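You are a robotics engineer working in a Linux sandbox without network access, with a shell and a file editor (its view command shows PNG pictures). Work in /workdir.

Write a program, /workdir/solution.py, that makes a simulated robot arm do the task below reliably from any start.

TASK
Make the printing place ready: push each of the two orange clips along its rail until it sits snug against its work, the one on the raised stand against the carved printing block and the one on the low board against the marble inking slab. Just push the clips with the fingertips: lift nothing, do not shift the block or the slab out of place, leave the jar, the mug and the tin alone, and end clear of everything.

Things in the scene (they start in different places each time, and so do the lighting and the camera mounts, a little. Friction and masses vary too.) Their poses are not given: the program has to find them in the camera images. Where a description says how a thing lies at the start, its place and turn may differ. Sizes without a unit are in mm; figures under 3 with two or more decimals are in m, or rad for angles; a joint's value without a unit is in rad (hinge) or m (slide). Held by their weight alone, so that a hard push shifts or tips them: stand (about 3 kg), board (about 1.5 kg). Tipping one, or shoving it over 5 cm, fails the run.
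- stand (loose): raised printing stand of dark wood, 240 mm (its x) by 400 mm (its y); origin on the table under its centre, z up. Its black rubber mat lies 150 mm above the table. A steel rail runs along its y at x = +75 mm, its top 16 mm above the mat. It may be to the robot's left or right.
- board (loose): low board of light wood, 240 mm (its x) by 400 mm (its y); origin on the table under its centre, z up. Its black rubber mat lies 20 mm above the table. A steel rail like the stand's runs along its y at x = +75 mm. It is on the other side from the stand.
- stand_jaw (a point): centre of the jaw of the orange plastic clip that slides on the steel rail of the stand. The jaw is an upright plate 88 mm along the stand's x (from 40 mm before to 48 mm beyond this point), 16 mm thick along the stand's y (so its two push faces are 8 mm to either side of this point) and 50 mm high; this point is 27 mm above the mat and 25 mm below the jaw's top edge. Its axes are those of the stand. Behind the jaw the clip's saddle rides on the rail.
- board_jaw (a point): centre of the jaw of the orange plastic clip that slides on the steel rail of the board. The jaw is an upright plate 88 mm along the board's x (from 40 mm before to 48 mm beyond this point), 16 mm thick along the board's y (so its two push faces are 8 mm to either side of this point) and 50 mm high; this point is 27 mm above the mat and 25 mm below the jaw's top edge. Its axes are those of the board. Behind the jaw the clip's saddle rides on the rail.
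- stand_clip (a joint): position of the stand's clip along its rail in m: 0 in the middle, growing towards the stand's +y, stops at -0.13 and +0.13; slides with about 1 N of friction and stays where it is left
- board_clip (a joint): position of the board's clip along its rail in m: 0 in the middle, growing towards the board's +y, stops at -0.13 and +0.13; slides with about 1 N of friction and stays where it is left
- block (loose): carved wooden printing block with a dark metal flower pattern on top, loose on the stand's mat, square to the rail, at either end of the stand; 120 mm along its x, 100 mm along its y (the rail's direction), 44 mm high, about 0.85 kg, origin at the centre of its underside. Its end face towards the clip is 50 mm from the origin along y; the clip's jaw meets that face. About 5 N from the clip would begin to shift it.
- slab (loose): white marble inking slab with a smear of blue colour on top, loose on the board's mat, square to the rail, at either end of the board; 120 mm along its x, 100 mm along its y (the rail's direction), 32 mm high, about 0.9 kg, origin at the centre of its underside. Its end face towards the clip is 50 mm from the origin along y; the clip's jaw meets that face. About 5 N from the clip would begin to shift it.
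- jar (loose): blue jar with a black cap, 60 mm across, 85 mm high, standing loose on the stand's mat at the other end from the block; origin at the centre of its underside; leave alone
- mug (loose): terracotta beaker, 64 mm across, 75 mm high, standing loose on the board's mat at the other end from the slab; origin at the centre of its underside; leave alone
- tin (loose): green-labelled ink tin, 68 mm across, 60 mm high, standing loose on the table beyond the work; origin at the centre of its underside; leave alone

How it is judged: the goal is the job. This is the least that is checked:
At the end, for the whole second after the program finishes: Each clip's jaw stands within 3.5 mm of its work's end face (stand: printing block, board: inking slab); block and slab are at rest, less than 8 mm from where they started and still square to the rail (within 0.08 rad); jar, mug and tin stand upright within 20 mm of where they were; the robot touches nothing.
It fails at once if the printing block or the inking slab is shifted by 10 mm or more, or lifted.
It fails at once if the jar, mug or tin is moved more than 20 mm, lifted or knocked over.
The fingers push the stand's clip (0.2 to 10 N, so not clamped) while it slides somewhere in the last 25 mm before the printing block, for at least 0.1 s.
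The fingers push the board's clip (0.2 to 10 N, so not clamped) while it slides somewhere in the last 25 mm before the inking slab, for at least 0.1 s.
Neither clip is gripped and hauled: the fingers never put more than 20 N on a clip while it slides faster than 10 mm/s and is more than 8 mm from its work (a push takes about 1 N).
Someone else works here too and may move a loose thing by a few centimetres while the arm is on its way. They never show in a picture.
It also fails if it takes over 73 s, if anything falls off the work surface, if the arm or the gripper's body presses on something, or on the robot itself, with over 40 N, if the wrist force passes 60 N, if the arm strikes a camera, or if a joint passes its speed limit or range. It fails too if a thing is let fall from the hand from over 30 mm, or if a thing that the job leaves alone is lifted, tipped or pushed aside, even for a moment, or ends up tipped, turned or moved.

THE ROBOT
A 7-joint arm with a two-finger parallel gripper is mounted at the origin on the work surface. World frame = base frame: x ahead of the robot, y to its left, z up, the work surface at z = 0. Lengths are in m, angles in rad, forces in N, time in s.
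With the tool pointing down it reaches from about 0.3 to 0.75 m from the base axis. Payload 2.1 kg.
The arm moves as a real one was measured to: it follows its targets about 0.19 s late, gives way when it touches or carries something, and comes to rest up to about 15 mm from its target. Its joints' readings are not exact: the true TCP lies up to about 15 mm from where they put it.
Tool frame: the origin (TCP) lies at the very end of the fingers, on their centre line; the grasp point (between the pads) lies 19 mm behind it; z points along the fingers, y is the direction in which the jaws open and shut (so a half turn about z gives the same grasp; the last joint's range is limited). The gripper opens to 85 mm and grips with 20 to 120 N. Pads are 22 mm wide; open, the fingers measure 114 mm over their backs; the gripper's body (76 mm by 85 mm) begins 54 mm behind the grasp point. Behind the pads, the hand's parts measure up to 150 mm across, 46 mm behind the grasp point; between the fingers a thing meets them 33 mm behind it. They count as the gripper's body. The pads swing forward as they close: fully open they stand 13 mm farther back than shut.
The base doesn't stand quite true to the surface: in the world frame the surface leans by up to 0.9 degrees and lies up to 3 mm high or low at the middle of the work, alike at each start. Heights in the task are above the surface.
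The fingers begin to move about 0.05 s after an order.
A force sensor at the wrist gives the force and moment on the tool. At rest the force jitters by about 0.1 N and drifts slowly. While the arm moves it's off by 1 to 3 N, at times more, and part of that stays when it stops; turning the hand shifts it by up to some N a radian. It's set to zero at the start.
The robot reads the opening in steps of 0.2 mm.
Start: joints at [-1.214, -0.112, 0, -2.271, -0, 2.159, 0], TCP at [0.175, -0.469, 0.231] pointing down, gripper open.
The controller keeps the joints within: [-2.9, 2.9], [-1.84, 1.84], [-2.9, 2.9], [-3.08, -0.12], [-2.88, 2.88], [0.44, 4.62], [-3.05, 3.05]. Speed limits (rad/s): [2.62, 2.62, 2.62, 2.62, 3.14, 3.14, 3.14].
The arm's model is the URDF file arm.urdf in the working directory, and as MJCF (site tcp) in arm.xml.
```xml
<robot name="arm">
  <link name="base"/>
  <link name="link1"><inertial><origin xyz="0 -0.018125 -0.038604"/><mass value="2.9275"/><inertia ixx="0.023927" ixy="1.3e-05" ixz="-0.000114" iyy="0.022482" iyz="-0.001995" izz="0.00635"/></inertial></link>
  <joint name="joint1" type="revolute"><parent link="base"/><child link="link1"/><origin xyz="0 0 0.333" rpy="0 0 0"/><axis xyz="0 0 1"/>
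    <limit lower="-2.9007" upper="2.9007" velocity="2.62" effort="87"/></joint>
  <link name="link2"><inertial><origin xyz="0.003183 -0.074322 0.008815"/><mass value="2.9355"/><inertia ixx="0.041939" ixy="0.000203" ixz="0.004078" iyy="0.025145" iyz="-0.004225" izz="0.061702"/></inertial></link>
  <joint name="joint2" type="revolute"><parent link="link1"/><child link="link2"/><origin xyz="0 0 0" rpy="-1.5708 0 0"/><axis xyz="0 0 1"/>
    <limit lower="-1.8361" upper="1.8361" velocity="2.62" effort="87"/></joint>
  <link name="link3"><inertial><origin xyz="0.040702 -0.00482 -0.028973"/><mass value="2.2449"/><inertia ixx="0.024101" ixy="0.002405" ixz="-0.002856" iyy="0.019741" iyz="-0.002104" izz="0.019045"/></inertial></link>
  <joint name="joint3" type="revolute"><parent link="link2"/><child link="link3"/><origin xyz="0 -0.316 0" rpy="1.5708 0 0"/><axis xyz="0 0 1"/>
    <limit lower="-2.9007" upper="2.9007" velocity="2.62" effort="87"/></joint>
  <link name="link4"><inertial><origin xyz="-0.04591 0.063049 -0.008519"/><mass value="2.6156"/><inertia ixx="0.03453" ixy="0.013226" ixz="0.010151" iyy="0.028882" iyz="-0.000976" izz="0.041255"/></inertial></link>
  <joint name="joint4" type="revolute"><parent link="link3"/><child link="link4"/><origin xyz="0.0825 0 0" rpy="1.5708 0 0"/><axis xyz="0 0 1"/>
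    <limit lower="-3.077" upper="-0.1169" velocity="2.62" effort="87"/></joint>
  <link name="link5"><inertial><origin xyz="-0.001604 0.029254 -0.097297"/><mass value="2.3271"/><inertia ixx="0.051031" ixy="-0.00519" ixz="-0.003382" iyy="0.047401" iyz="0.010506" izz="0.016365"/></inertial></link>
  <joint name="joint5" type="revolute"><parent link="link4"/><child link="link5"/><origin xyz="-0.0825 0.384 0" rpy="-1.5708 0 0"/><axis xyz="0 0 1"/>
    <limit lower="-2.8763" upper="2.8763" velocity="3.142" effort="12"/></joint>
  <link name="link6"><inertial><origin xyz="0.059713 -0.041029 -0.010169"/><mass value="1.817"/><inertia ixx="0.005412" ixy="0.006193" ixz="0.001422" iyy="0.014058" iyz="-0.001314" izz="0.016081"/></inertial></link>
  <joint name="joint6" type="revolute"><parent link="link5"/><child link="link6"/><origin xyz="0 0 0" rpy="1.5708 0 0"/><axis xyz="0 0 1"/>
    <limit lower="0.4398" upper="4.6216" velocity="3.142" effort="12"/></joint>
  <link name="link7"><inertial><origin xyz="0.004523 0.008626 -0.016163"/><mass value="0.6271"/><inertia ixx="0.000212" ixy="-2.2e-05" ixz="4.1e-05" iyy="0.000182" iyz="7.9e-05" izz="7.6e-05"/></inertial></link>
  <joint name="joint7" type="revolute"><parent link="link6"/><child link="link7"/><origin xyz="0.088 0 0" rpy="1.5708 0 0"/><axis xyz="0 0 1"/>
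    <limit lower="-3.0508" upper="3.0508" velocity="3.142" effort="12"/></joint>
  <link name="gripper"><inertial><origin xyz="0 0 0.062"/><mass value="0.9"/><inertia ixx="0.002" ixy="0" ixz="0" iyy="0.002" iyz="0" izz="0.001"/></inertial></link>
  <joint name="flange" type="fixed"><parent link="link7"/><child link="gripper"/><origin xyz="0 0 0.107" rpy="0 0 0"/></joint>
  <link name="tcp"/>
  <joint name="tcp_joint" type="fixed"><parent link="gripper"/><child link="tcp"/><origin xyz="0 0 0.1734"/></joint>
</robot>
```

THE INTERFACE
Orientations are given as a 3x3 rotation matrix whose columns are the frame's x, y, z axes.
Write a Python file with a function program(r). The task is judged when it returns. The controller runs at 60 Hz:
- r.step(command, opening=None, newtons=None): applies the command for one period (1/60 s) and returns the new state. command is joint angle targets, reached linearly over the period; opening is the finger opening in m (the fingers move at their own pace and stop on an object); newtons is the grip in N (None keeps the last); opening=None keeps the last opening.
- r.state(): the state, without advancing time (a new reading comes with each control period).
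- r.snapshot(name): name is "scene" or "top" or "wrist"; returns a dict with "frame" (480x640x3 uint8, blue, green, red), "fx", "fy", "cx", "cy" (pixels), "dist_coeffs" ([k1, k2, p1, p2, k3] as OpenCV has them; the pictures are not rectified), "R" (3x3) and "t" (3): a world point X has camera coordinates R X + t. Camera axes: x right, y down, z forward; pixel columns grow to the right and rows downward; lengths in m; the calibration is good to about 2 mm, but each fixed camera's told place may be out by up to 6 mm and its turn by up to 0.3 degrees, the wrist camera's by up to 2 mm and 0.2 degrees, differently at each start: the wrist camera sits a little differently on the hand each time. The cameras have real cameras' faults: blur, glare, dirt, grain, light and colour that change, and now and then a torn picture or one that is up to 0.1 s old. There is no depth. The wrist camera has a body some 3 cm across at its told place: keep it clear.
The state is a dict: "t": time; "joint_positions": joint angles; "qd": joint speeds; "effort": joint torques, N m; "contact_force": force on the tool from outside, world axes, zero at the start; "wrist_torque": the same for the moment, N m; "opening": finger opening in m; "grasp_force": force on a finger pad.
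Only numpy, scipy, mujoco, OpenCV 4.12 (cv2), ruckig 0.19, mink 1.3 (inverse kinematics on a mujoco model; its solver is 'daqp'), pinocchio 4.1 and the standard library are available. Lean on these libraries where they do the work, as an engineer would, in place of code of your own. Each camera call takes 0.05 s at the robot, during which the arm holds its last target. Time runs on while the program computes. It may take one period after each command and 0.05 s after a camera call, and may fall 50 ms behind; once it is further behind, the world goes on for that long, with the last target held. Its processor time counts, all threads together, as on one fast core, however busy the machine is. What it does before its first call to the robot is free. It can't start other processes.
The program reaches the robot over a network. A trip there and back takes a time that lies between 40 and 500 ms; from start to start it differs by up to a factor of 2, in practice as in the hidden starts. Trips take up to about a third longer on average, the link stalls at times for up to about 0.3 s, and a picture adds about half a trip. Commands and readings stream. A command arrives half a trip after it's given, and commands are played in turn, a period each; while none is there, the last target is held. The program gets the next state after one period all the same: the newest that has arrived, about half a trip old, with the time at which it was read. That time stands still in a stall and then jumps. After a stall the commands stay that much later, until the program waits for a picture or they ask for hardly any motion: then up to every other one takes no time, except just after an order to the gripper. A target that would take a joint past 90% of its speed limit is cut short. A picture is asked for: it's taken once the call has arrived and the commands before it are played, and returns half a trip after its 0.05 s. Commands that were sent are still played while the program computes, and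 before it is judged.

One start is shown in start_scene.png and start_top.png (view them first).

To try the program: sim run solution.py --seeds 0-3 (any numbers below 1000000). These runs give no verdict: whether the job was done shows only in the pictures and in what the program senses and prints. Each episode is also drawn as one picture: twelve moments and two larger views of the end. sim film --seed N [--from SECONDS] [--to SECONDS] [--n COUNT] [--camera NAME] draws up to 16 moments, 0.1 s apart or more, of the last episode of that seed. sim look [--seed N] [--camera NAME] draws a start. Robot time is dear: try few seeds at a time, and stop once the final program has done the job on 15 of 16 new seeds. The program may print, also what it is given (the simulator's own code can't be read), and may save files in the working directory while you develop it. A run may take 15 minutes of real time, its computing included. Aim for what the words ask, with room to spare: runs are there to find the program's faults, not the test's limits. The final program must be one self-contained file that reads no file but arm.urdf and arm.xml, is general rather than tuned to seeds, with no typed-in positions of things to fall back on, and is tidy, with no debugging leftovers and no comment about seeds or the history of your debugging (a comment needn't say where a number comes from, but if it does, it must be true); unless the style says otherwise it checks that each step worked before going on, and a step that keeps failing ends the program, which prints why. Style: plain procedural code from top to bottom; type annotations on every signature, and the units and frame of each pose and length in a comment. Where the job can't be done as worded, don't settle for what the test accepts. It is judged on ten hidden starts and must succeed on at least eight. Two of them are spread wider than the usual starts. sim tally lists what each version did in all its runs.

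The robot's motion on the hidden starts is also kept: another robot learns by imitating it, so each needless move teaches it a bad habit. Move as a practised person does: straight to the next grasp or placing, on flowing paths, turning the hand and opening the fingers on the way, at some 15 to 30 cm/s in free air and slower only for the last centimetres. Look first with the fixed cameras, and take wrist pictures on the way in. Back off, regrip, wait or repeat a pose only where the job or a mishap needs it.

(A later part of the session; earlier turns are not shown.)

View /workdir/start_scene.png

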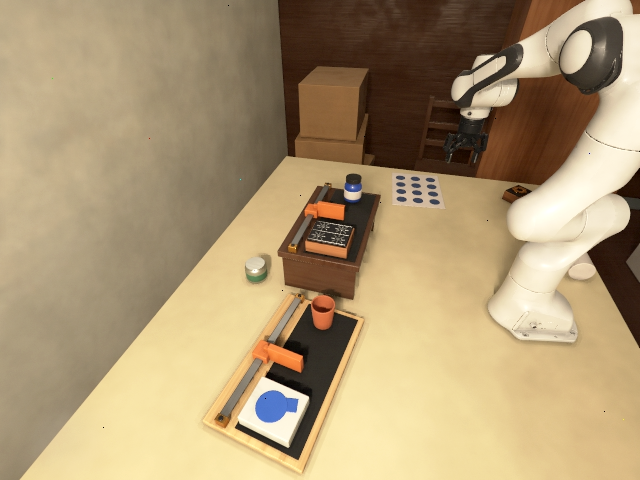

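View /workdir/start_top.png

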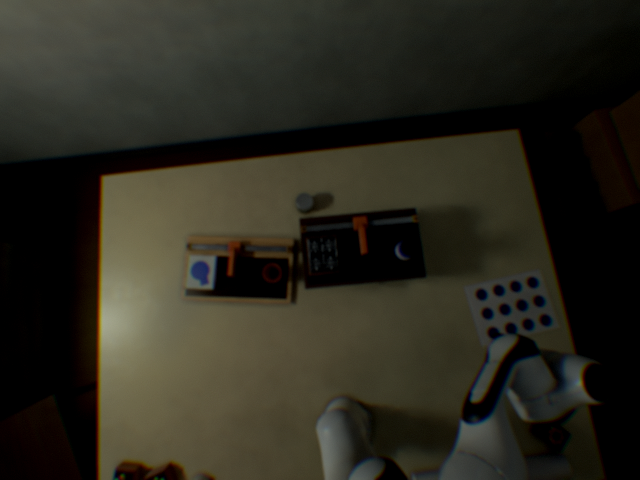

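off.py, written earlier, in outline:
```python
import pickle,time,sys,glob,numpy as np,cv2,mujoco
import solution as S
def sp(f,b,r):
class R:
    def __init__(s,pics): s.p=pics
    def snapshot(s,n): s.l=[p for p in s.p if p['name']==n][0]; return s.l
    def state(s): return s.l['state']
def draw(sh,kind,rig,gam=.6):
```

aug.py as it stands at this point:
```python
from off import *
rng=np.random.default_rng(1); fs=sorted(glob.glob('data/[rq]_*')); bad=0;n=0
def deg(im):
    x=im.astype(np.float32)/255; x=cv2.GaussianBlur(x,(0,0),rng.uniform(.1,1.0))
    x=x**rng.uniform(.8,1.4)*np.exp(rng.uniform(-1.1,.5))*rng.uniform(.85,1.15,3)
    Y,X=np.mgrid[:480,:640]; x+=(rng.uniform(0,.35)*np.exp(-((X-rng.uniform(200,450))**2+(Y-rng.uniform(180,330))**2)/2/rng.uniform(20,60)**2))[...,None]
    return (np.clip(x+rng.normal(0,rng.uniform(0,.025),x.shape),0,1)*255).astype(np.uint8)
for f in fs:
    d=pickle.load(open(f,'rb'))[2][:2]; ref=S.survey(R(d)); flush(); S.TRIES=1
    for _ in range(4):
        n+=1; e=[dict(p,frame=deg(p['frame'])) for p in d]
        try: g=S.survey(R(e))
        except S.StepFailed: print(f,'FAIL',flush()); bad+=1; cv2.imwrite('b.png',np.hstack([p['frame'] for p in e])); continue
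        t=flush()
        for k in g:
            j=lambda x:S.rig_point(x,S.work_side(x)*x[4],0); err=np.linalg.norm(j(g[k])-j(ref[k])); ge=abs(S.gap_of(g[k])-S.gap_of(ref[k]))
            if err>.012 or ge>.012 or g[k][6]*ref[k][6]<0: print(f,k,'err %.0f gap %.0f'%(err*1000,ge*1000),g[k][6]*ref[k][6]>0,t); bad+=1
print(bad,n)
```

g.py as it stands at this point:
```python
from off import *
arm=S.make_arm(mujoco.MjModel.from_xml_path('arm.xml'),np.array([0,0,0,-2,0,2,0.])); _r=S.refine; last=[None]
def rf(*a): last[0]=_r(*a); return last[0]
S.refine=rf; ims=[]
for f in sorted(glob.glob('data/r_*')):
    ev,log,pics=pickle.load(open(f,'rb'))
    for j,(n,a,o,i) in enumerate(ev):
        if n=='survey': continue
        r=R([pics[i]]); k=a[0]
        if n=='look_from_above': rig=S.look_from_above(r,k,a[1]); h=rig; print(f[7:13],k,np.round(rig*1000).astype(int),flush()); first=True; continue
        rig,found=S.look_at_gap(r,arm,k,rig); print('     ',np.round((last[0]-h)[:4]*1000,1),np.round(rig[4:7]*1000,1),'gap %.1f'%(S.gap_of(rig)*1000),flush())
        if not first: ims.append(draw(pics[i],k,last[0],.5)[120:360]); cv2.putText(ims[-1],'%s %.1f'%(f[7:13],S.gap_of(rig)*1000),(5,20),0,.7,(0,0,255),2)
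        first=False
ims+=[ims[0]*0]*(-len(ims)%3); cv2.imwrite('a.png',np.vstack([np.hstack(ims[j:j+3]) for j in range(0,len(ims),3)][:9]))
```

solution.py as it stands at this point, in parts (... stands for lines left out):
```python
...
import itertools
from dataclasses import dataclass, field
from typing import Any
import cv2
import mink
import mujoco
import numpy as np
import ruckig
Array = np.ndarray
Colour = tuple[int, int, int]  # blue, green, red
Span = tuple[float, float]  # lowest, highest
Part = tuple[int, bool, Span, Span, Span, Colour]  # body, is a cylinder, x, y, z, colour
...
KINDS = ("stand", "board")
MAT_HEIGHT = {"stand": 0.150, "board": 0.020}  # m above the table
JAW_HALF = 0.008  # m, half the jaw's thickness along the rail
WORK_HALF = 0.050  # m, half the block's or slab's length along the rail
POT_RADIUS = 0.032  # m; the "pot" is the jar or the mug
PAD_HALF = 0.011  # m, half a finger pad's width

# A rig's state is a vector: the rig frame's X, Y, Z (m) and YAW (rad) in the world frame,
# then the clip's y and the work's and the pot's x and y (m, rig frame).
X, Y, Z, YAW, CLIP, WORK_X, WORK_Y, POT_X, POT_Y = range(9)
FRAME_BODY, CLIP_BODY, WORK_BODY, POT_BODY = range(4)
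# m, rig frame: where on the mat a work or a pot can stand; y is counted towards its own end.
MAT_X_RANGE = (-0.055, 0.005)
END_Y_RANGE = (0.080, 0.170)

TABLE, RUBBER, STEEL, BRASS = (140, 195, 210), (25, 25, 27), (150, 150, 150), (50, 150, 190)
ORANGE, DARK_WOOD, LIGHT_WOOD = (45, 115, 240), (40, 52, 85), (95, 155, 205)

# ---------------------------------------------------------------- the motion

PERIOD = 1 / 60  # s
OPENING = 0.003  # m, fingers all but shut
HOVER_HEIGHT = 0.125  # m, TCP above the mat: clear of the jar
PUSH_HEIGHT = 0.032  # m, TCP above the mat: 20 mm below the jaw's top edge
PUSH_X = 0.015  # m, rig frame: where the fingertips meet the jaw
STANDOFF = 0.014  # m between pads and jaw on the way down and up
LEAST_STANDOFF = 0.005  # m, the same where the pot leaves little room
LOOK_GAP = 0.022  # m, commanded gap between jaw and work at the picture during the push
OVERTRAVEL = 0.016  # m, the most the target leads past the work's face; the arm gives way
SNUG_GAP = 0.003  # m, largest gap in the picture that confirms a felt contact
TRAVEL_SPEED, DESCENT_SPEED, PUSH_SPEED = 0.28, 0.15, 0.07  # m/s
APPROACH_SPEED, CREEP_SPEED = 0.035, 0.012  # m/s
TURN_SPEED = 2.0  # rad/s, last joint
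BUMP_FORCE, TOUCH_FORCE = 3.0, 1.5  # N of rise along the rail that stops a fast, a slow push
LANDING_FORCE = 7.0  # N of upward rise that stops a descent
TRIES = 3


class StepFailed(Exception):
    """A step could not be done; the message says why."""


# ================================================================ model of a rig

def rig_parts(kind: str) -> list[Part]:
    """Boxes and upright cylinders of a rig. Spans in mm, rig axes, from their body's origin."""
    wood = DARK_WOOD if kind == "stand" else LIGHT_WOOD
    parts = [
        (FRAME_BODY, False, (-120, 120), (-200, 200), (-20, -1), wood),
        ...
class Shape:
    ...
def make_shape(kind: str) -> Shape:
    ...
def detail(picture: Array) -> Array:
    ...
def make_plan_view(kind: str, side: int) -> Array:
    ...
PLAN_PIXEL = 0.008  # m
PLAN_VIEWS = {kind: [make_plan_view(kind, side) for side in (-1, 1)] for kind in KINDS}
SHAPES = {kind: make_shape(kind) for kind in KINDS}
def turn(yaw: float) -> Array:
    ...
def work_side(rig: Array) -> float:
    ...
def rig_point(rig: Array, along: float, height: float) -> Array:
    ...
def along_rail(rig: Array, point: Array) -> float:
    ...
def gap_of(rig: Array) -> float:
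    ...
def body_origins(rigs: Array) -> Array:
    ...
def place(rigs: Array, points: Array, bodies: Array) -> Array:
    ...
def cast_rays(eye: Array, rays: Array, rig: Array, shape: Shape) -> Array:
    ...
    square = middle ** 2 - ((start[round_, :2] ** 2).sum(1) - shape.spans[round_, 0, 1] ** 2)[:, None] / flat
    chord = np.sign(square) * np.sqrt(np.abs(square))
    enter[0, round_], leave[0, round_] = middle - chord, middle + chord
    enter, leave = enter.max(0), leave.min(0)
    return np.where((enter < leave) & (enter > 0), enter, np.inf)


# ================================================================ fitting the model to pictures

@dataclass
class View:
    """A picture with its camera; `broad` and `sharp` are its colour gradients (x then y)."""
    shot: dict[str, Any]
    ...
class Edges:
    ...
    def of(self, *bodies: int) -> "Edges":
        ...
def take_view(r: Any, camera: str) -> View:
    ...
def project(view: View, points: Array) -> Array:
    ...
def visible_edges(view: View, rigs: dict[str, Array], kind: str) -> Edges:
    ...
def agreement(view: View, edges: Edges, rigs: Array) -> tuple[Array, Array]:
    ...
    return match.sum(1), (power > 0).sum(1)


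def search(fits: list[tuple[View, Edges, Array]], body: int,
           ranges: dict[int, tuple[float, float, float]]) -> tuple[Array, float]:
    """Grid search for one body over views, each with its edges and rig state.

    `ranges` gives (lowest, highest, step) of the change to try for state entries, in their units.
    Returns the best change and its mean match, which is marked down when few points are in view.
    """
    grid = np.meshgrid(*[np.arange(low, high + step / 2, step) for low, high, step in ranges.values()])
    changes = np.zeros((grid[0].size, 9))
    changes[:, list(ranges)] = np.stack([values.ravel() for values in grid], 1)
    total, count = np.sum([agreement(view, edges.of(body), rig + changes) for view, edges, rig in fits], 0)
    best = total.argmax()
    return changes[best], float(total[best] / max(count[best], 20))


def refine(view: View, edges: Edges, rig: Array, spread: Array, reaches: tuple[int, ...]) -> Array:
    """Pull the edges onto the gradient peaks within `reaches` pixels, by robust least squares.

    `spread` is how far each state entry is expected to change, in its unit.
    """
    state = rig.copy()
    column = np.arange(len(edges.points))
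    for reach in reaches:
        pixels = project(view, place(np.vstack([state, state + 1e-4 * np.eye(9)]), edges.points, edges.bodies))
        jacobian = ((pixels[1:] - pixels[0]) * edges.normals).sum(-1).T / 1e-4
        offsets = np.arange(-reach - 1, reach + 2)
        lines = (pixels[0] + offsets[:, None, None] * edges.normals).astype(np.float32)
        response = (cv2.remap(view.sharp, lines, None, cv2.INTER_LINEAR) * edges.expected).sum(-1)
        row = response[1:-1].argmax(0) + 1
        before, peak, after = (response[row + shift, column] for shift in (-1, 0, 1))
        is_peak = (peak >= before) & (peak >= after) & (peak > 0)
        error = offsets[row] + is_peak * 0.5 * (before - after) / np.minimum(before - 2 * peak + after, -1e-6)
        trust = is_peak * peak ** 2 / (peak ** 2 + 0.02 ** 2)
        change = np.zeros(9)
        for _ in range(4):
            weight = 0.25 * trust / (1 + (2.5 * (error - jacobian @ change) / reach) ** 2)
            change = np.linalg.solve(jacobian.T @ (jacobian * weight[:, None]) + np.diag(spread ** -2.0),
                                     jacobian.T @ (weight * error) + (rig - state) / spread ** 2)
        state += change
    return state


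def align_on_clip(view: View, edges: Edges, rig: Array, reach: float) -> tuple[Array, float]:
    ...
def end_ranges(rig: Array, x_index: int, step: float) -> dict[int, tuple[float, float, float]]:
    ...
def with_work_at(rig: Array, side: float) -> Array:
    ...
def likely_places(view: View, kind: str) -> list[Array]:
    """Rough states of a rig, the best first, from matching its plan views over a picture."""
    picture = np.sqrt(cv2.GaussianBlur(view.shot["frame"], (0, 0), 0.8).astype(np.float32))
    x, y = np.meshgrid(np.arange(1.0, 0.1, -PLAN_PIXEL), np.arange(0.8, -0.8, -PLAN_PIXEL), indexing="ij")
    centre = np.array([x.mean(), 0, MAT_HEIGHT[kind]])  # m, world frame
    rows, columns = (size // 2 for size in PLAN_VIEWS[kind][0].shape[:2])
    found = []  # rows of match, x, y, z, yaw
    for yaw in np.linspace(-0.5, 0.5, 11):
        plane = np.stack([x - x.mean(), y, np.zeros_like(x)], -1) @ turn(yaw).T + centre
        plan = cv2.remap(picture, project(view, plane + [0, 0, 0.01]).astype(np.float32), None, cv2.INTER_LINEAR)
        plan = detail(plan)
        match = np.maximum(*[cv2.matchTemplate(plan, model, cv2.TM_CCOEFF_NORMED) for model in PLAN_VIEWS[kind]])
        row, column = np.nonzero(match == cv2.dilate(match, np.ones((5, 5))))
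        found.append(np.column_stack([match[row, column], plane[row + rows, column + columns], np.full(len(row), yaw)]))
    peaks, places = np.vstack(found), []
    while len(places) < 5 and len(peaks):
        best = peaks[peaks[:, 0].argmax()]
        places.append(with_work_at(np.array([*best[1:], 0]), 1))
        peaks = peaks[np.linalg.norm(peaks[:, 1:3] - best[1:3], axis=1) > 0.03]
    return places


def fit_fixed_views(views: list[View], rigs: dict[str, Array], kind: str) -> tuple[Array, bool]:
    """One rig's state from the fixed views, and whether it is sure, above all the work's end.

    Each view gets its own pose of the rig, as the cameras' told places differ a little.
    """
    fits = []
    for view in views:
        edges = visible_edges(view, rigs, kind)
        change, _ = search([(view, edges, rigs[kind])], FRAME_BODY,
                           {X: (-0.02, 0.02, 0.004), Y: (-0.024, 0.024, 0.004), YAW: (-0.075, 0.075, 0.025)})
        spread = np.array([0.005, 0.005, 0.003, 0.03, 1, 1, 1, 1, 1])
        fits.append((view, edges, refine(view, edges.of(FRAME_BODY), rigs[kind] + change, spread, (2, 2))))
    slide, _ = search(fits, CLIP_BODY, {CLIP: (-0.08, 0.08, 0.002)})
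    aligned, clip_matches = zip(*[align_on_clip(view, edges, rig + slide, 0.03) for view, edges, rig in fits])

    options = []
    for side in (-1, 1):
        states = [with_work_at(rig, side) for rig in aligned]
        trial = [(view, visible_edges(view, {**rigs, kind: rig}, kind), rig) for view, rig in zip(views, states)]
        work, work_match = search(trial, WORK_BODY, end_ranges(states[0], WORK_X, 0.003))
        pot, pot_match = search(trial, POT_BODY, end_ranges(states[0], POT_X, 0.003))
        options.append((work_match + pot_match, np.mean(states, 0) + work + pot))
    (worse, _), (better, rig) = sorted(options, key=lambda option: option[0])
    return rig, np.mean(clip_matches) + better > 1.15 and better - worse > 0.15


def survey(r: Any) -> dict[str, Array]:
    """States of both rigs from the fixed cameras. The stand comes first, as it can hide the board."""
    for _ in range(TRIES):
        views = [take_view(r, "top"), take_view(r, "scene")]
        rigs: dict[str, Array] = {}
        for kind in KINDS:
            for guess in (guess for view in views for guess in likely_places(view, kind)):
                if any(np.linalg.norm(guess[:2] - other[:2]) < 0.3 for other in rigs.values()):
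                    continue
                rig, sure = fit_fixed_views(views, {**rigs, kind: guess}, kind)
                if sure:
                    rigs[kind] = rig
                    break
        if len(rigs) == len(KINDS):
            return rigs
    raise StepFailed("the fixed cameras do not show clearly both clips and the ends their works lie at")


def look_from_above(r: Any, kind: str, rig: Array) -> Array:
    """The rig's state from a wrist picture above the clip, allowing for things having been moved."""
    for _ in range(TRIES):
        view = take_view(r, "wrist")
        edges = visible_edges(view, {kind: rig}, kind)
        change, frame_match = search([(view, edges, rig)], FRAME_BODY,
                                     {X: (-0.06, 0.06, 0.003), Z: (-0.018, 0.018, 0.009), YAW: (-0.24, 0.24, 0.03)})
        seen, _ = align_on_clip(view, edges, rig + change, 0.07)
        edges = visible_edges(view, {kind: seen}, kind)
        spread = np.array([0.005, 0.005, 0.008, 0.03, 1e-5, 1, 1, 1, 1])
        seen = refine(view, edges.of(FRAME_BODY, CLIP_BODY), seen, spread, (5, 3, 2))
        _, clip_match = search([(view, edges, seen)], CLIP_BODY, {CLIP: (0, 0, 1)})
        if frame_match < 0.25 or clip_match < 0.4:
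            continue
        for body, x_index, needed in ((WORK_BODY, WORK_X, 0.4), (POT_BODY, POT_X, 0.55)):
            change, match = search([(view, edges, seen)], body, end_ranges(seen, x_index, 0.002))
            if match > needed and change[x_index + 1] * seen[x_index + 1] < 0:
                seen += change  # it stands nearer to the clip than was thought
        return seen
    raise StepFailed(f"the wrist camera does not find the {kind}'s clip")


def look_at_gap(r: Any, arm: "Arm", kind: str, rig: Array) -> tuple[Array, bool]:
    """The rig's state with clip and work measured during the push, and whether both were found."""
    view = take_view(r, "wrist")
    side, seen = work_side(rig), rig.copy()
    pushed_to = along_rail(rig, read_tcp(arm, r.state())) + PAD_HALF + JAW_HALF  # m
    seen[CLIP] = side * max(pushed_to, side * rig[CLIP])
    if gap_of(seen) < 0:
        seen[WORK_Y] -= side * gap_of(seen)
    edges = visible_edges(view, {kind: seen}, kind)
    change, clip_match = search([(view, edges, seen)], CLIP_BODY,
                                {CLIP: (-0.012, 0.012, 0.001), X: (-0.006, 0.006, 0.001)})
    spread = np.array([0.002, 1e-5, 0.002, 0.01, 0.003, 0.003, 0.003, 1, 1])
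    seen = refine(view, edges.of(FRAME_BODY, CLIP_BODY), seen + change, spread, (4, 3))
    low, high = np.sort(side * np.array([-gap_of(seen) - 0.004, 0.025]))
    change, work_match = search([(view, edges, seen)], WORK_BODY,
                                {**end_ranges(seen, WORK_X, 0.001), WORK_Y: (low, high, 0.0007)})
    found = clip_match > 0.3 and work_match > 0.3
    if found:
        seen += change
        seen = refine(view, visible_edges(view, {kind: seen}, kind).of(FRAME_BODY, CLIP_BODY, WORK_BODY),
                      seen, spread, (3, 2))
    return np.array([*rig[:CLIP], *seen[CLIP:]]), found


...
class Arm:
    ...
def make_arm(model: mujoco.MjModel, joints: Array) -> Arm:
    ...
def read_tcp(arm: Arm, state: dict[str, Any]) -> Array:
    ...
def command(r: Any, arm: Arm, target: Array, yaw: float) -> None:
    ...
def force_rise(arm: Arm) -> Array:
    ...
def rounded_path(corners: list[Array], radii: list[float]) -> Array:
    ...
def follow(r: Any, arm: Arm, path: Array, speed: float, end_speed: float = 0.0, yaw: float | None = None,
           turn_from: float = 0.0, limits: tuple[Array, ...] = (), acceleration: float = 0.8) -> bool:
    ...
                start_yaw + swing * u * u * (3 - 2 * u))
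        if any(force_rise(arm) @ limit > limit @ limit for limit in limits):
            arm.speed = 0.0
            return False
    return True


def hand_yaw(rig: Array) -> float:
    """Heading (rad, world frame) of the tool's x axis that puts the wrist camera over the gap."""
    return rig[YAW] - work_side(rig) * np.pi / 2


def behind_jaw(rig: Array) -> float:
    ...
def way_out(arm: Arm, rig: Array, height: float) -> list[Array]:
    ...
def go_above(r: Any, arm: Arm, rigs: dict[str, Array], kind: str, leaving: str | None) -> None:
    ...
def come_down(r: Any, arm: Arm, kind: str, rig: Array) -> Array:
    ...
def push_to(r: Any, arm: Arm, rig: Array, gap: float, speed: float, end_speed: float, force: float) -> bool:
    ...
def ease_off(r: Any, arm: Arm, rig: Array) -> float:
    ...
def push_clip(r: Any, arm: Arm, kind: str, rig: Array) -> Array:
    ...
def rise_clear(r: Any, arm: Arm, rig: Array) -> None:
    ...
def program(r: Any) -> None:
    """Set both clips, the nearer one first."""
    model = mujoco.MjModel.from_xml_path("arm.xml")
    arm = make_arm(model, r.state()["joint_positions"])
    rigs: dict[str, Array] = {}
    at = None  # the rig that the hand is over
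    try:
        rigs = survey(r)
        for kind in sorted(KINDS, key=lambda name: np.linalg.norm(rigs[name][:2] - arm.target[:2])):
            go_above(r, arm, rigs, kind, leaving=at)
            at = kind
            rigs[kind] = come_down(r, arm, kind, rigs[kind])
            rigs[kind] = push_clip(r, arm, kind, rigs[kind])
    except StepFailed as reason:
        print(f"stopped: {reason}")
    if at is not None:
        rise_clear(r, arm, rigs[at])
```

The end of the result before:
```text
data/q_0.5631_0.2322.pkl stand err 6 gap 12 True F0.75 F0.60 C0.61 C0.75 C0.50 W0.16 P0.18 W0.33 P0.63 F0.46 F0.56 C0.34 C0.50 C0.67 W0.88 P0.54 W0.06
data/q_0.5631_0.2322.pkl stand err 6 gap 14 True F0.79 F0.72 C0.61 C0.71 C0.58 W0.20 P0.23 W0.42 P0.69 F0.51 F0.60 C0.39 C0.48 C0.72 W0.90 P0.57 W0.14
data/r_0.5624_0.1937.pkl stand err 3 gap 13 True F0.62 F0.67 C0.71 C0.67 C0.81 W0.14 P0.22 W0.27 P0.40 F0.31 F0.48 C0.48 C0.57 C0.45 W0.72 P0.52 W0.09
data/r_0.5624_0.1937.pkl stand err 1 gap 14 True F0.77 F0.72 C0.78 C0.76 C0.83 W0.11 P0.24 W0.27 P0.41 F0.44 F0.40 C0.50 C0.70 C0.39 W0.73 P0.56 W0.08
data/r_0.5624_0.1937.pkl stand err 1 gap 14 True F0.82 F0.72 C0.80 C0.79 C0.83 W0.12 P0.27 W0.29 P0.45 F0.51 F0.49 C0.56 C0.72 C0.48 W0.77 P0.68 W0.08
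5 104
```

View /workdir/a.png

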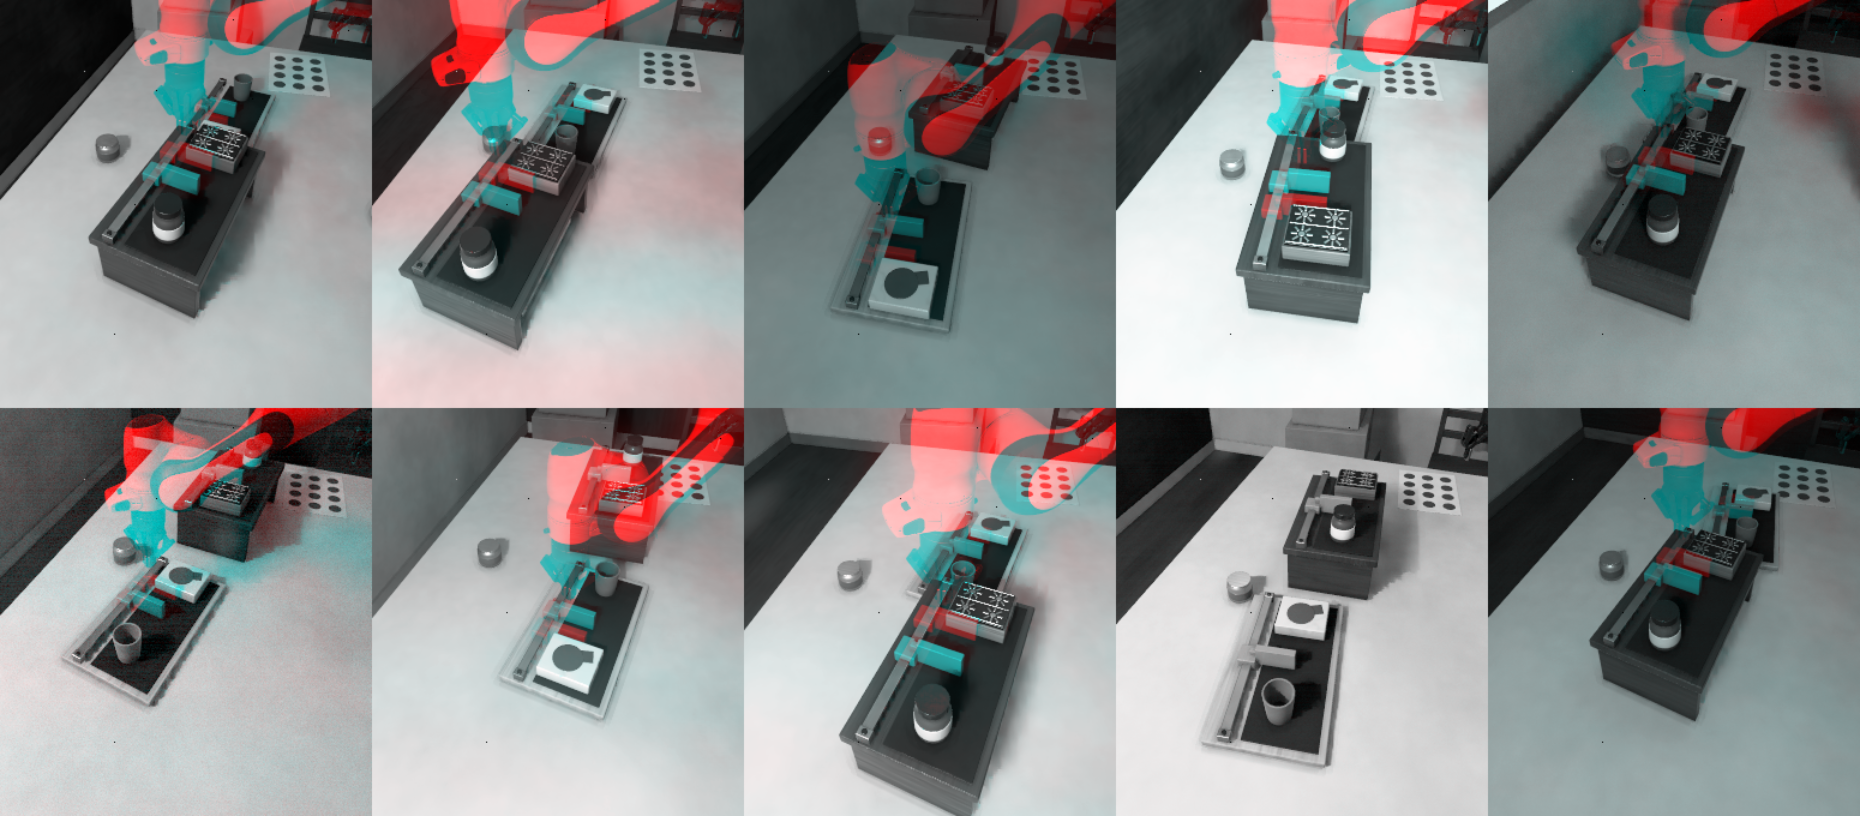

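```bash
cd /workdir; export OMP_NUM_THREADS=1; cat > augw.py <<'E'
from off import *
exec(open('aug.py').read().split('for f in fs')[0].replace('rng.uniform(180,330)','rng.uniform(50,300)').replace('rng.uniform(20,60)','rng.uniform(30,120)').replace('rng.uniform(.1,1.0)','rng.uniform(.1,2.5)'))
arm=S.make_arm(mujoco.MjModel.from_xml_path('arm.xml'),np.array([0,0,0,-2,0,2,0.])); S.TRIES=1; n=0; ims=[]
jaw=lambda g:np.r_[S.rig_point(g,S.work_side(g)*g[4],0),g[3]/5]
for f in sorted(glob.glob('data/r_*')):
    ev,log,pics=pickle.load(open(f,'rb'))
    for nm,a,o,i in ev:
        if nm=='survey': continue
        k=a[0]; fn=(lambda p:(S.look_from_above(R([p]),k,a[1]),True)) if nm=='look_from_above' else (lambda p:S.look_at_gap(R([p]),arm,k,a[1]))
        ref,_=fn(pics[i]); flush()
        for _ in range(6):
            n+=1; p=dict(pics[i],frame=deg(pics[i]['frame']))
            try: g,fd=fn(p)
            except S.StepFailed: g,fd=ref,False
            e=abs(jaw(g)-jaw(ref)).max()*1000; ge=(S.gap_of(g)-S.gap_of(ref))*1000; t=flush()
            if not fd or e>5 or abs(ge)>(3 if nm=='look_at_gap' else 12) or abs(g[8]-ref[8])>.012: print(f[7:13],k,nm,fd,'gap %.0f'%(S.gap_of(ref)*1000),'e %.1f ge %.1f pot %.0f'%(e,ge,(g[8]-ref[8])*1000),t); ims.append(cv2.resize(p['frame'],None,fx=.4,fy=.4))
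print(len(ims),n); ims+=[ims[0]*0]*(-len(ims)%7); cv2.imwrite('a.png',np.vstack([np.hstack(ims[j:j+7]) for j in range(0,len(ims),7)]))
E
python augw.py
```

View /workdir/a.png

```text
0.5604 board look_at_gap True gap -2 e 1.1 ge 4.7 pot 0 C0.54 W0.80
0.5654 board look_from_above False gap 56 e 0.0 ge 0.0 pot 0 F0.63 C0.49 C0.35
0.5681 board look_at_gap False gap 36 e 0.1 ge 0.6 pot 0 C0.29 W0.61
0.5681 board look_at_gap False gap 4 e 0.4 ge -3.0 pot 0 C0.39 W0.28
4 330
```

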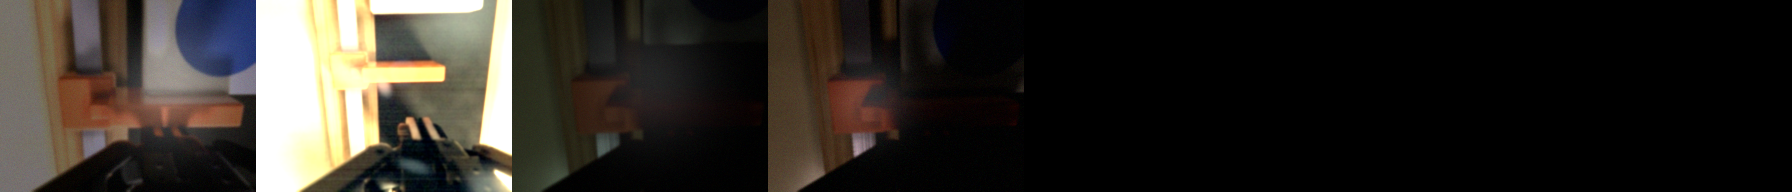

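```bash
cd /workdir; python - <<'E'
s=open('solution.py').read()
s=s.replace("if frame_match < 0.25 or clip_match < 0.4:","if frame_match < 0.25 or clip_match < 0.3:")
s=s.replace('def look_at_gap(r: Any, arm: "Arm", kind','def look_at_gap(r: Any, arm: Arm, kind')
B='# ================================================================ '
a=s.index(B+'looking'); b=s.index(B+'moving'); c=s.index('def hand_yaw'); d=s.index(B+'the job')
s=s[:a]+s[b:c]+s[a:b]+B+'the job\n\n'+s[c:d]+s[d+len(B+'the job\n\n'):]
s=s.replace('''    model = mujoco.MjModel.from_xml_path("arm.xml")
''','''    cv2.setNumThreads(1)
    model = mujoco.MjModel.from_xml_path("arm.xml")
''')
s=s.replace("spread = np.array([0.005, 0.005, 0.003, 0.03, 1, 1, 1, 1, 1])\n        fits","fits").replace("rigs[kind] + change, spread, (2, 2))","rigs[kind] + change, FIXED_SPREAD, (2, 2))")
s=s.replace("        spread = np.array([0.005, 0.005, 0.008, 0.03, 1e-5, 1, 1, 1, 1])\n","").replace("seen, spread, (5, 3, 2))","seen, ABOVE_SPREAD, (5, 3, 2))")
s=s.replace("    spread = np.array([0.002, 1e-5, 0.002, 0.01, 0.003, 0.003, 0.003, 1, 1])\n","").replace("seen + change, spread, (4, 3))","seen + change, CLOSE_SPREAD, (4, 3))").replace("seen, spread, (3, 2))","seen, CLOSE_SPREAD, (3, 2))")
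s=s.replace('''END_Y_RANGE = (0.080, 0.170)
''','''END_Y_RANGE = (0.080, 0.170)
# How far a fine fit is expected to change each state entry (m, rad for YAW): in a fixed view, from
# above the clip, and during the push. The wrist camera cannot tell Y from CLIP, so one is held.
FIXED_SPREAD = np.array([0.005, 0.005, 0.003, 0.03, 1, 1, 1, 1, 1])
ABOVE_SPREAD = np.array([0.005, 0.005, 0.008, 0.03, 1e-5, 1, 1, 1, 1])
CLOSE_SPREAD = np.array([0.002, 1e-5, 0.002, 0.01, 0.003, 0.003, 0.003, 1, 1])
''')
s=s.replace('''TRIES = 3
''','''TRIES = 3
''')
s=s.replace('''    for _ in range(TRIES):
        views = [take''','''    for _ in range(TRIES):
        views = [take''')
s=s.replace("    picture = np.sqrt(cv2.GaussianBlur(view.shot[\"frame\"], (0, 0), 0.8).astype(np.float32))\n","    picture = np.sqrt(cv2.GaussianBlur(view.shot[\"frame\"], (0, 0), 0.8).astype(np.float32))\n    # m, world frame: a grid over all that the arm reaches\n")
s=s.replace("found = []  # rows of match, x, y, z, yaw","found = []  # rows of match, x, y, z (m, world frame) and yaw (rad)")
s=s.replace("    `ranges` gives (lowest, highest, step) of the change to try for state entries, in their units.","    `ranges` gives (lowest, highest, step) of the change to try for state entries (m, rad for YAW).")
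s=s.replace("is expected to change, in its unit.","is expected to change (m, rad for YAW).")
open('solution.py','w').write(s)
E
awk 'length>120{print FILENAME": "FNR": "length}' solution.py; sed -n '335,720p' solution.py
```

```text
    changes[:, list(ranges)] = np.stack([values.ravel() for values in grid], 1)
    total, count = np.sum([agreement(view, edges.of(body), rig + changes) for view, edges, rig in fits], 0)
    best = total.argmax()
    return changes[best], float(total[best] / max(count[best], 20))


def refine(view: View, edges: Edges, rig: Array, spread: Array, reaches: tuple[int, ...]) -> Array:
    """Pull the edges onto the gradient peaks within `reaches` pixels, by robust least squares.

    `spread` is how far each state entry is expected to change (m, rad for YAW).
    """
    state = rig.copy()
    column = np.arange(len(edges.points))
    for reach in reaches:
        pixels = project(view, place(np.vstack([state, state + 1e-4 * np.eye(9)]), edges.points, edges.bodies))
        jacobian = ((pixels[1:] - pixels[0]) * edges.normals).sum(-1).T / 1e-4
        offsets = np.arange(-reach - 1, reach + 2)
        lines = (pixels[0] + offsets[:, None, None] * edges.normals).astype(np.float32)
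        response = (cv2.remap(view.sharp, lines, None, cv2.INTER_LINEAR) * edges.expected).sum(-1)
        row = response[1:-1].argmax(0) + 1
        before, peak, after = (response[row + shift, column] for shift in (-1, 0, 1))
        is_peak = (peak >= before) & (peak >= after) & (peak > 0)
        error = offsets[row] + is_peak * 0.5 * (before - after) / np.minimum(before - 2 * peak + after, -1e-6)
        trust = is_peak * peak ** 2 / (peak ** 2 + 0.02 ** 2)
        change = np.zeros(9)
        for _ in range(4):
            weight = 0.25 * trust / (1 + (2.5 * (error - jacobian @ change) / reach) ** 2)
            change = np.linalg.solve(jacobian.T @ (jacobian * weight[:, None]) + np.diag(spread ** -2.0),
                                     jacobian.T @ (weight * error) + (rig - state) / spread ** 2)
        state += change
    return state


def align_on_clip(view: View, edges: Edges, rig: Array, reach: float) -> tuple[Array, float]:
    """Shift the whole rig along its rail by up to `reach` m to match the clip; also returns the match."""
    slide, match = search([(view, edges, rig)], CLIP_BODY, {CLIP: (-reach, reach, 0.001)})
    return np.array([*(rig[:3] + turn(rig[YAW])[:, 1] * slide[CLIP]), *rig[YAW:]]), match


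def end_ranges(rig: Array, x_index: int, step: float) -> dict[int, tuple[float, float, float]]:
    """Changes (m) that take the work or the pot, named by its x entry, all over its end of the mat."""
    x, y = rig[x_index], rig[x_index + 1]
    low, high = np.sort(np.sign(y) * np.array(END_Y_RANGE))
    return {x_index: (MAT_X_RANGE[0] - x, MAT_X_RANGE[1] - x, 0.004), x_index + 1: (low - y, high - y, step)}


def with_work_at(rig: Array, side: float) -> Array:
    """The rig state with the work in the middle of the +y or -y end, and the pot at the other."""
    x, y = np.mean(MAT_X_RANGE), side * np.mean(END_Y_RANGE)  # m, rig frame
    return np.array([*rig[:WORK_X], x, y, x, -y])


# ================================================================ moving

@dataclass
class Arm:
    """The arm's model and its last target, with the tool pointing straight down."""
    configuration: mink.Configuration
    tasks: list[mink.Task]
    reading: mujoco.MjData
    target: Array  # m, TCP in the world frame
    yaw: float  # rad, heading of the tool's x axis in the world frame
    speed: float = 0.0  # m/s, of the target along its path
    forces: list[Array] = field(default_factory=list)  # N, world axes, one per reading
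    read_at: float = -1.0  # s


def make_arm(model: mujoco.MjModel, joints: Array) -> Arm:
    """An arm whose target is where the given joint angles (rad) put it."""
    configuration = mink.Configuration(model, np.array(joints))
    tool = mink.FrameTask("tcp", "site", position_cost=1.0, orientation_cost=0.5)
    elbow = mink.PostureTask(model, cost=[0, 0, 0.02, 0, 0, 0, 0])
    elbow.set_target(np.zeros(7))
    pose = configuration.get_transform_frame_to_world("tcp", "site")
    return Arm(configuration, [tool, elbow], mujoco.MjData(model), pose.translation(),
               pose.rotation().compute_yaw_radians())


def read_tcp(arm: Arm, state: dict[str, Any]) -> Array:
    """Where the joint readings put the TCP (m, world frame)."""
    arm.reading.qpos[:] = state["joint_positions"]
    mujoco.mj_kinematics(arm.configuration.model, arm.reading)
    return arm.reading.site("tcp").xpos.copy()


def command(r: Any, arm: Arm, target: Array, yaw: float) -> None:
    """Send the TCP to target (m, world frame) and yaw (rad) for one period, and note the force."""
    rotation = mink.SO3.from_z_radians(yaw) @ mink.SO3.from_x_radians(np.pi)
    arm.tasks[0].set_target(mink.SE3.from_rotation_and_translation(rotation, target))
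    for _ in range(2):
        arm.configuration.integrate_inplace(mink.solve_ik(arm.configuration, arm.tasks, 1.0, "daqp", 1e-6), 1.0)
    arm.target, arm.yaw = target, yaw
    state = r.step(arm.configuration.q, opening=OPENING, newtons=20)
    if state["t"] > arm.read_at:
        arm.forces.append(np.array(state["contact_force"]))
        arm.read_at = state["t"]


def force_rise(arm: Arm) -> Array:
    """The latest force less its usual value over the last second (N, world axes)."""
    return np.mean(arm.forces[-4:], 0) - np.median(arm.forces[-60:], 0)


def rounded_path(corners: list[Array], radii: list[float]) -> Array:
    """Points (m, world frame) along a polyline whose inner corners are cut from `radii` m away."""
    points = [corners[0]]
    u = np.linspace(0, 1, 40)[:, None]
    for index, radius in enumerate(radii, 1):
        corner = corners[index]
        back, ahead = points[-1] - corner, corners[index + 1] - corner
        share = 1.0 if index == len(radii) else 0.5
        start = corner + back * min(1.0, radius / (np.linalg.norm(back) + 1e-9))
        end = corner + ahead * min(share, radius / (np.linalg.norm(ahead) + 1e-9))
        points += list((1 - u) ** 2 * start + 2 * u * (1 - u) * corner + u ** 2 * end)
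    return np.array([*points, corners[-1]])


def follow(r: Any, arm: Arm, path: Array, speed: float, end_speed: float = 0.0, yaw: float | None = None,
           turn_from: float = 0.0, limits: tuple[Array, ...] = (), acceleration: float = 0.8) -> bool:
    """Move the target along a path (m, world frame) at up to `speed` m/s and `acceleration` m/s^2.

    The hand turns to `yaw` (rad, world frame) once `turn_from` m of the path are done. Each of
    `limits` is a force (N, world axes): a rise of that much in that direction stops the move,
    and the result is then False.
    """
    arc = np.concatenate([[0], np.cumsum(np.linalg.norm(np.diff(path, axis=0), axis=1))])
    start_yaw, swing = arm.yaw, 0.0 if yaw is None else yaw - arm.yaw
    turn_length = max(0.95 * arc[-1] - turn_from, 1e-3)  # m
    if abs(swing) > 0.5:
        base_swing = np.arctan2(path[-1, 1], path[-1, 0]) - np.arctan2(path[0, 1], path[0, 0])
        speed = min(speed, TURN_SPEED / (1.5 * abs(swing) / turn_length + abs(base_swing) / arc[-1]))
    request, profile = ruckig.InputParameter(1), ruckig.Trajectory(1)
    request.current_velocity, request.target_velocity = [min(arm.speed, speed)], [end_speed]
    request.current_position, request.target_position = [0.0], [arc[-1]]
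    request.max_velocity, request.max_acceleration, request.max_jerk = [speed], [acceleration], [8 * acceleration]
    ruckig.Ruckig(1).calculate(request, profile)
    for time in np.arange(PERIOD, profile.duration + PERIOD, PERIOD):
        (done,), (arm.speed,), _ = profile.at_time(min(time, profile.duration))
        u = np.clip((done - turn_from) / turn_length, 0, 1)
        command(r, arm, np.array([np.interp(done, arc, axis) for axis in path.T]),
                start_yaw + swing * u * u * (3 - 2 * u))
        if any(force_rise(arm) @ limit > limit @ limit for limit in limits):
            arm.speed = 0.0
            return False
    return True


# ================================================================ looking

def likely_places(view: View, kind: str) -> list[Array]:
    """Rough states of a rig, the best first, from matching its plan views over a picture."""
    picture = np.sqrt(cv2.GaussianBlur(view.shot["frame"], (0, 0), 0.8).astype(np.float32))
    # m, world frame: a grid over all that the arm reaches
    x, y = np.meshgrid(np.arange(1.0, 0.1, -PLAN_PIXEL), np.arange(0.8, -0.8, -PLAN_PIXEL), indexing="ij")
    centre = np.array([x.mean(), 0, MAT_HEIGHT[kind]])  # m, world frame
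    rows, columns = (size // 2 for size in PLAN_VIEWS[kind][0].shape[:2])
    found = []  # rows of match, x, y, z (m, world frame) and yaw (rad)
    for yaw in np.linspace(-0.5, 0.5, 11):
        plane = np.stack([x - x.mean(), y, np.zeros_like(x)], -1) @ turn(yaw).T + centre
        plan = cv2.remap(picture, project(view, plane + [0, 0, 0.01]).astype(np.float32), None, cv2.INTER_LINEAR)
        plan = detail(plan)
        match = np.maximum(*[cv2.matchTemplate(plan, model, cv2.TM_CCOEFF_NORMED) for model in PLAN_VIEWS[kind]])
        row, column = np.nonzero(match == cv2.dilate(match, np.ones((5, 5))))
        found.append(np.column_stack([match[row, column], plane[row + rows, column + columns], np.full(len(row), yaw)]))
    peaks, places = np.vstack(found), []
    while len(places) < 5 and len(peaks):
        best = peaks[peaks[:, 0].argmax()]
        places.append(with_work_at(np.array([*best[1:], 0]), 1))
        peaks = peaks[np.linalg.norm(peaks[:, 1:3] - best[1:3], axis=1) > 0.03]
    return places


def fit_fixed_views(views: list[View], rigs: dict[str, Array], kind: str) -> tuple[Array, bool]:
    """One rig's state from the fixed views, and whether it is sure, above all the work's end.

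    Each view gets its own pose of the rig, as the cameras' told places differ a little.
    """
    fits = []
    for view in views:
        edges = visible_edges(view, rigs, kind)
        change, _ = search([(view, edges, rigs[kind])], FRAME_BODY,
                           {X: (-0.02, 0.02, 0.004), Y: (-0.024, 0.024, 0.004), YAW: (-0.075, 0.075, 0.025)})
        fits.append((view, edges, refine(view, edges.of(FRAME_BODY), rigs[kind] + change, FIXED_SPREAD, (2, 2))))
    slide, _ = search(fits, CLIP_BODY, {CLIP: (-0.08, 0.08, 0.002)})
    aligned, clip_matches = zip(*[align_on_clip(view, edges, rig + slide, 0.03) for view, edges, rig in fits])

    options = []
    for side in (-1, 1):
        states = [with_work_at(rig, side) for rig in aligned]
        trial = [(view, visible_edges(view, {**rigs, kind: rig}, kind), rig) for view, rig in zip(views, states)]
        work, work_match = search(trial, WORK_BODY, end_ranges(states[0], WORK_X, 0.003))
        pot, pot_match = search(trial, POT_BODY, end_ranges(states[0], POT_X, 0.003))
        options.append((work_match + pot_match, np.mean(states, 0) + work + pot))
    (worse, _), (better, rig) = sorted(options, key=lambda option: option[0])
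    return rig, np.mean(clip_matches) + better > 1.15 and better - worse > 0.15


def survey(r: Any) -> dict[str, Array]:
    """States of both rigs from the fixed cameras. The stand comes first, as it can hide the board."""
    for _ in range(TRIES):
        views = [take_view(r, "top"), take_view(r, "scene")]
        rigs: dict[str, Array] = {}
        for kind in KINDS:
            for guess in (guess for view in views for guess in likely_places(view, kind)):
                if any(np.linalg.norm(guess[:2] - other[:2]) < 0.3 for other in rigs.values()):
                    continue
                rig, sure = fit_fixed_views(views, {**rigs, kind: guess}, kind)
                if sure:
                    rigs[kind] = rig
                    break
        if len(rigs) == len(KINDS):
            return rigs
    raise StepFailed("the fixed cameras do not show clearly both clips and the ends their works lie at")


def look_from_above(r: Any, kind: str, rig: Array) -> Array:
    """The rig's state from a wrist picture above the clip, allowing for things having been moved."""
    for _ in range(TRIES):
        view = take_view(r, "wrist")
        edges = visible_edges(view, {kind: rig}, kind)
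        change, frame_match = search([(view, edges, rig)], FRAME_BODY,
                                     {X: (-0.06, 0.06, 0.003), Z: (-0.018, 0.018, 0.009), YAW: (-0.24, 0.24, 0.03)})
        seen, _ = align_on_clip(view, edges, rig + change, 0.07)
        edges = visible_edges(view, {kind: seen}, kind)
        seen = refine(view, edges.of(FRAME_BODY, CLIP_BODY), seen, ABOVE_SPREAD, (5, 3, 2))
        _, clip_match = search([(view, edges, seen)], CLIP_BODY, {CLIP: (0, 0, 1)})
        if frame_match < 0.25 or clip_match < 0.3:
            continue
        for body, x_index, needed in ((WORK_BODY, WORK_X, 0.4), (POT_BODY, POT_X, 0.55)):
            change, match = search([(view, edges, seen)], body, end_ranges(seen, x_index, 0.002))
            if match > needed and change[x_index + 1] * seen[x_index + 1] < 0:
                seen += change  # it stands nearer to the clip than was thought
        return seen
    raise StepFailed(f"the wrist camera does not find the {kind}'s clip")


def look_at_gap(r: Any, arm: Arm, kind: str, rig: Array) -> tuple[Array, bool]:
    """The rig's state with clip and work measured during the push, and whether both were found."""
    view = take_view(r, "wrist")
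    side, seen = work_side(rig), rig.copy()
    pushed_to = along_rail(rig, read_tcp(arm, r.state())) + PAD_HALF + JAW_HALF  # m
    seen[CLIP] = side * max(pushed_to, side * rig[CLIP])
    if gap_of(seen) < 0:
        seen[WORK_Y] -= side * gap_of(seen)
    edges = visible_edges(view, {kind: seen}, kind)
    change, clip_match = search([(view, edges, seen)], CLIP_BODY,
                                {CLIP: (-0.012, 0.012, 0.001), X: (-0.006, 0.006, 0.001)})
    seen = refine(view, edges.of(FRAME_BODY, CLIP_BODY), seen + change, CLOSE_SPREAD, (4, 3))
    low, high = np.sort(side * np.array([-gap_of(seen) - 0.004, 0.025]))
    change, work_match = search([(view, edges, seen)], WORK_BODY,
                                {**end_ranges(seen, WORK_X, 0.001), WORK_Y: (low, high, 0.0007)})
    found = clip_match > 0.3 and work_match > 0.3
    if found:
        seen += change
        seen = refine(view, visible_edges(view, {kind: seen}, kind).of(FRAME_BODY, CLIP_BODY, WORK_BODY),
                      seen, CLOSE_SPREAD, (3, 2))
    return np.array([*rig[:CLIP], *seen[CLIP:]]), found


# ================================================================ the job

def hand_yaw(rig: Array) -> float:
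    """Heading (rad, world frame) of the tool's x axis that puts the wrist camera over the gap."""
    return rig[YAW] - work_side(rig) * np.pi / 2


def behind_jaw(rig: Array) -> float:
    """Where the TCP comes down (m from the rig's middle towards the work), between jaw and pot."""
    side = work_side(rig)
    back_face = side * rig[CLIP] - JAW_HALF
    room = back_face - side * rig[POT_Y] - POT_RADIUS - 2 * PAD_HALF
    return back_face - PAD_HALF - float(np.clip(room / 3, LEAST_STANDOFF, STANDOFF))


def way_out(arm: Arm, rig: Array, height: float) -> list[Array]:
    """Corners (m, world frame) from the target, off the jaw and up to `height` m (world z)."""
    off = arm.target - work_side(rig) * STANDOFF * turn(rig[YAW])[:, 1] + [0, 0, STANDOFF]
    return [arm.target, off, np.array([*off[:2], height])]


def go_above(r: Any, arm: Arm, rigs: dict[str, Array], kind: str, leaving: str | None) -> None:
    """Travel to above the place behind a clip, from the start or from the other clip."""
    rig = rigs[kind]
    goal = rig_point(rig, behind_jaw(rig), HOVER_HEIGHT)  # m, world frame
    clear = rigs["stand"][Z] + HOVER_HEIGHT  # m, world z that passes over everything
    if leaving is None:
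        via = arm.target + (goal - arm.target) * [0.4, 0.4, 1.0 if kind == "stand" else 0.4]
        path, turn_from = rounded_path([arm.target, via, goal], [0.2]), 0.0
    elif kind == "stand":
        path, turn_from = rounded_path([*way_out(arm, rigs[leaving], goal[2]), goal], [0.02, 0.13]), 0.06
    else:
        corners = way_out(arm, rigs[leaving], clear)
        heading = (goal - corners[-1])[:2] / np.linalg.norm((goal - corners[-1])[:2])
        via = np.array([*(goal[:2] - 0.06 * heading), clear])
        path, turn_from = rounded_path([*corners, via, goal], [0.02, 0.06, 0.10]), 0.06
    follow(r, arm, path, TRAVEL_SPEED, yaw=hand_yaw(rig), turn_from=turn_from)


def come_down(r: Any, arm: Arm, kind: str, rig: Array) -> Array:
    """Look, then bring the fingertips down behind the jaw, heading into the push. Returns the rig's state."""
    for _ in range(TRIES):
        rig = look_from_above(r, kind, rig)
        start = behind_jaw(rig)
        if start - PAD_HALF < work_side(rig) * rig[POT_Y] + POT_RADIUS + 0.002:
            raise StepFailed(f"there is no room for the fingers behind the {kind}'s clip")
        corners = [arm.target, rig_point(rig, start, HOVER_HEIGHT - 0.03), rig_point(rig, start, PUSH_HEIGHT),
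                   rig_point(rig, start + 0.008, PUSH_HEIGHT)]
        if follow(r, arm, rounded_path(corners, [0.03, 0.015]), DESCENT_SPEED, end_speed=0.04,
                  yaw=hand_yaw(rig), limits=(np.array([0, 0, LANDING_FORCE]),)):
            return rig
        follow(r, arm, np.array([arm.target, [*arm.target[:2], rig[Z] + HOVER_HEIGHT]]), DESCENT_SPEED)
    raise StepFailed(f"the fingers keep landing on something behind the {kind}'s clip")


def push_to(r: Any, arm: Arm, rig: Array, gap: float, speed: float, end_speed: float, force: float) -> bool:
    """Push at `speed` m/s until the target leaves `gap` m to the work. False if `force` N more is felt."""
    along = abs(rig[WORK_Y]) - WORK_HALF - gap - 2 * JAW_HALF - PAD_HALF  # m
    if along < along_rail(rig, arm.target) + 0.003:
        return True
    against = -work_side(rig) * turn(rig[YAW])[:, 1]
    return follow(r, arm, np.array([arm.target, rig_point(rig, along, PUSH_HEIGHT)]), speed, end_speed,
                  limits=(force * against,))


def ease_off(r: Any, arm: Arm, rig: Array) -> float:
    """Take the target back to where the hand stands; returns that place (m along the rail)."""
    stands = along_rail(rig, read_tcp(arm, r.state()))
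    follow(r, arm, np.array([arm.target, rig_point(rig, stands, PUSH_HEIGHT)]), PUSH_SPEED, acceleration=3.0)
    return stands


def push_clip(r: Any, arm: Arm, kind: str, rig: Array) -> Array:
    """Push the clip until the work is felt and the gap is seen shut. Returns the rig's state."""
    if not push_to(r, arm, rig, LOOK_GAP, PUSH_SPEED, APPROACH_SPEED, BUMP_FORCE):
        ease_off(r, arm, rig)
    rig, found = look_at_gap(r, arm, kind, rig)
    last_stop = np.nan  # m along the rail
    for _ in range(TRIES + 1):
        free = not found or push_to(r, arm, rig, 0.0, APPROACH_SPEED, CREEP_SPEED, TOUCH_FORCE)
        felt = not (free and push_to(r, arm, rig, -OVERTRAVEL, CREEP_SPEED, 0.0, TOUCH_FORCE))
        stop = ease_off(r, arm, rig) if felt else np.nan
        work_before = abs(rig[WORK_Y]) if found else np.inf  # m along the rail
        rig, found = look_at_gap(r, arm, kind, rig)
        # The jaw's shadow can hide the work's edge, so its place in the picture before also counts.
        gap = gap_of(rig) - max(abs(rig[WORK_Y]) - work_before, 0.0)
        if felt and found and gap < SNUG_GAP:
            print(f"{kind}: work felt, and the gap measures {1000 * gap:.1f} mm")
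            return rig
        if abs(stop - last_stop) < 0.0015 and (not found or gap < 3 * SNUG_GAP):
            print(f"{kind}: work felt twice at the same place, but the picture is unclear")
            return rig
        if not felt and not found:
            rig[WORK_Y] += work_side(rig) * OVERTRAVEL  # feel further
        last_stop = stop
    raise StepFailed(f"the {kind}'s clip does not come to rest against its work")


def rise_clear(r: Any, arm: Arm, rig: Array) -> None:
    """Take the hand off the jaw and up, and check that it got there."""
    if arm.target[2] < rig[Z] + HOVER_HEIGHT / 2:
        follow(r, arm, rounded_path(way_out(arm, rig, rig[Z] + HOVER_HEIGHT), [0.02]), TRAVEL_SPEED)
    for _ in range(60):
        if read_tcp(arm, r.state())[2] > arm.target[2] - 0.015:
            return
        command(r, arm, arm.target, arm.yaw)
    print("the hand did not rise clear")


def program(r: Any) -> None:
    """Set both clips, the nearer one first."""
    cv2.setNumThreads(1)
    model = mujoco.MjModel.from_xml_path("arm.xml")
    arm = make_arm(model, r.state()["joint_positions"])
    rigs: dict[str, Array] = {}
    at = None  # the rig that the hand is over
    try:
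        rigs = survey(r)
        for kind in sorted(KINDS, key=lambda name: np.linalg.norm(rigs[name][:2] - arm.target[:2])):
            go_above(r, arm, rigs, kind, leaving=at)
            at = kind
            rigs[kind] = come_down(r, arm, kind, rigs[kind])
            rigs[kind] = push_clip(r, arm, kind, rigs[kind])
    except StepFailed as reason:
        print(f"stopped: {reason}")
    if at is not None:
        rise_clear(r, arm, rigs[at])
```

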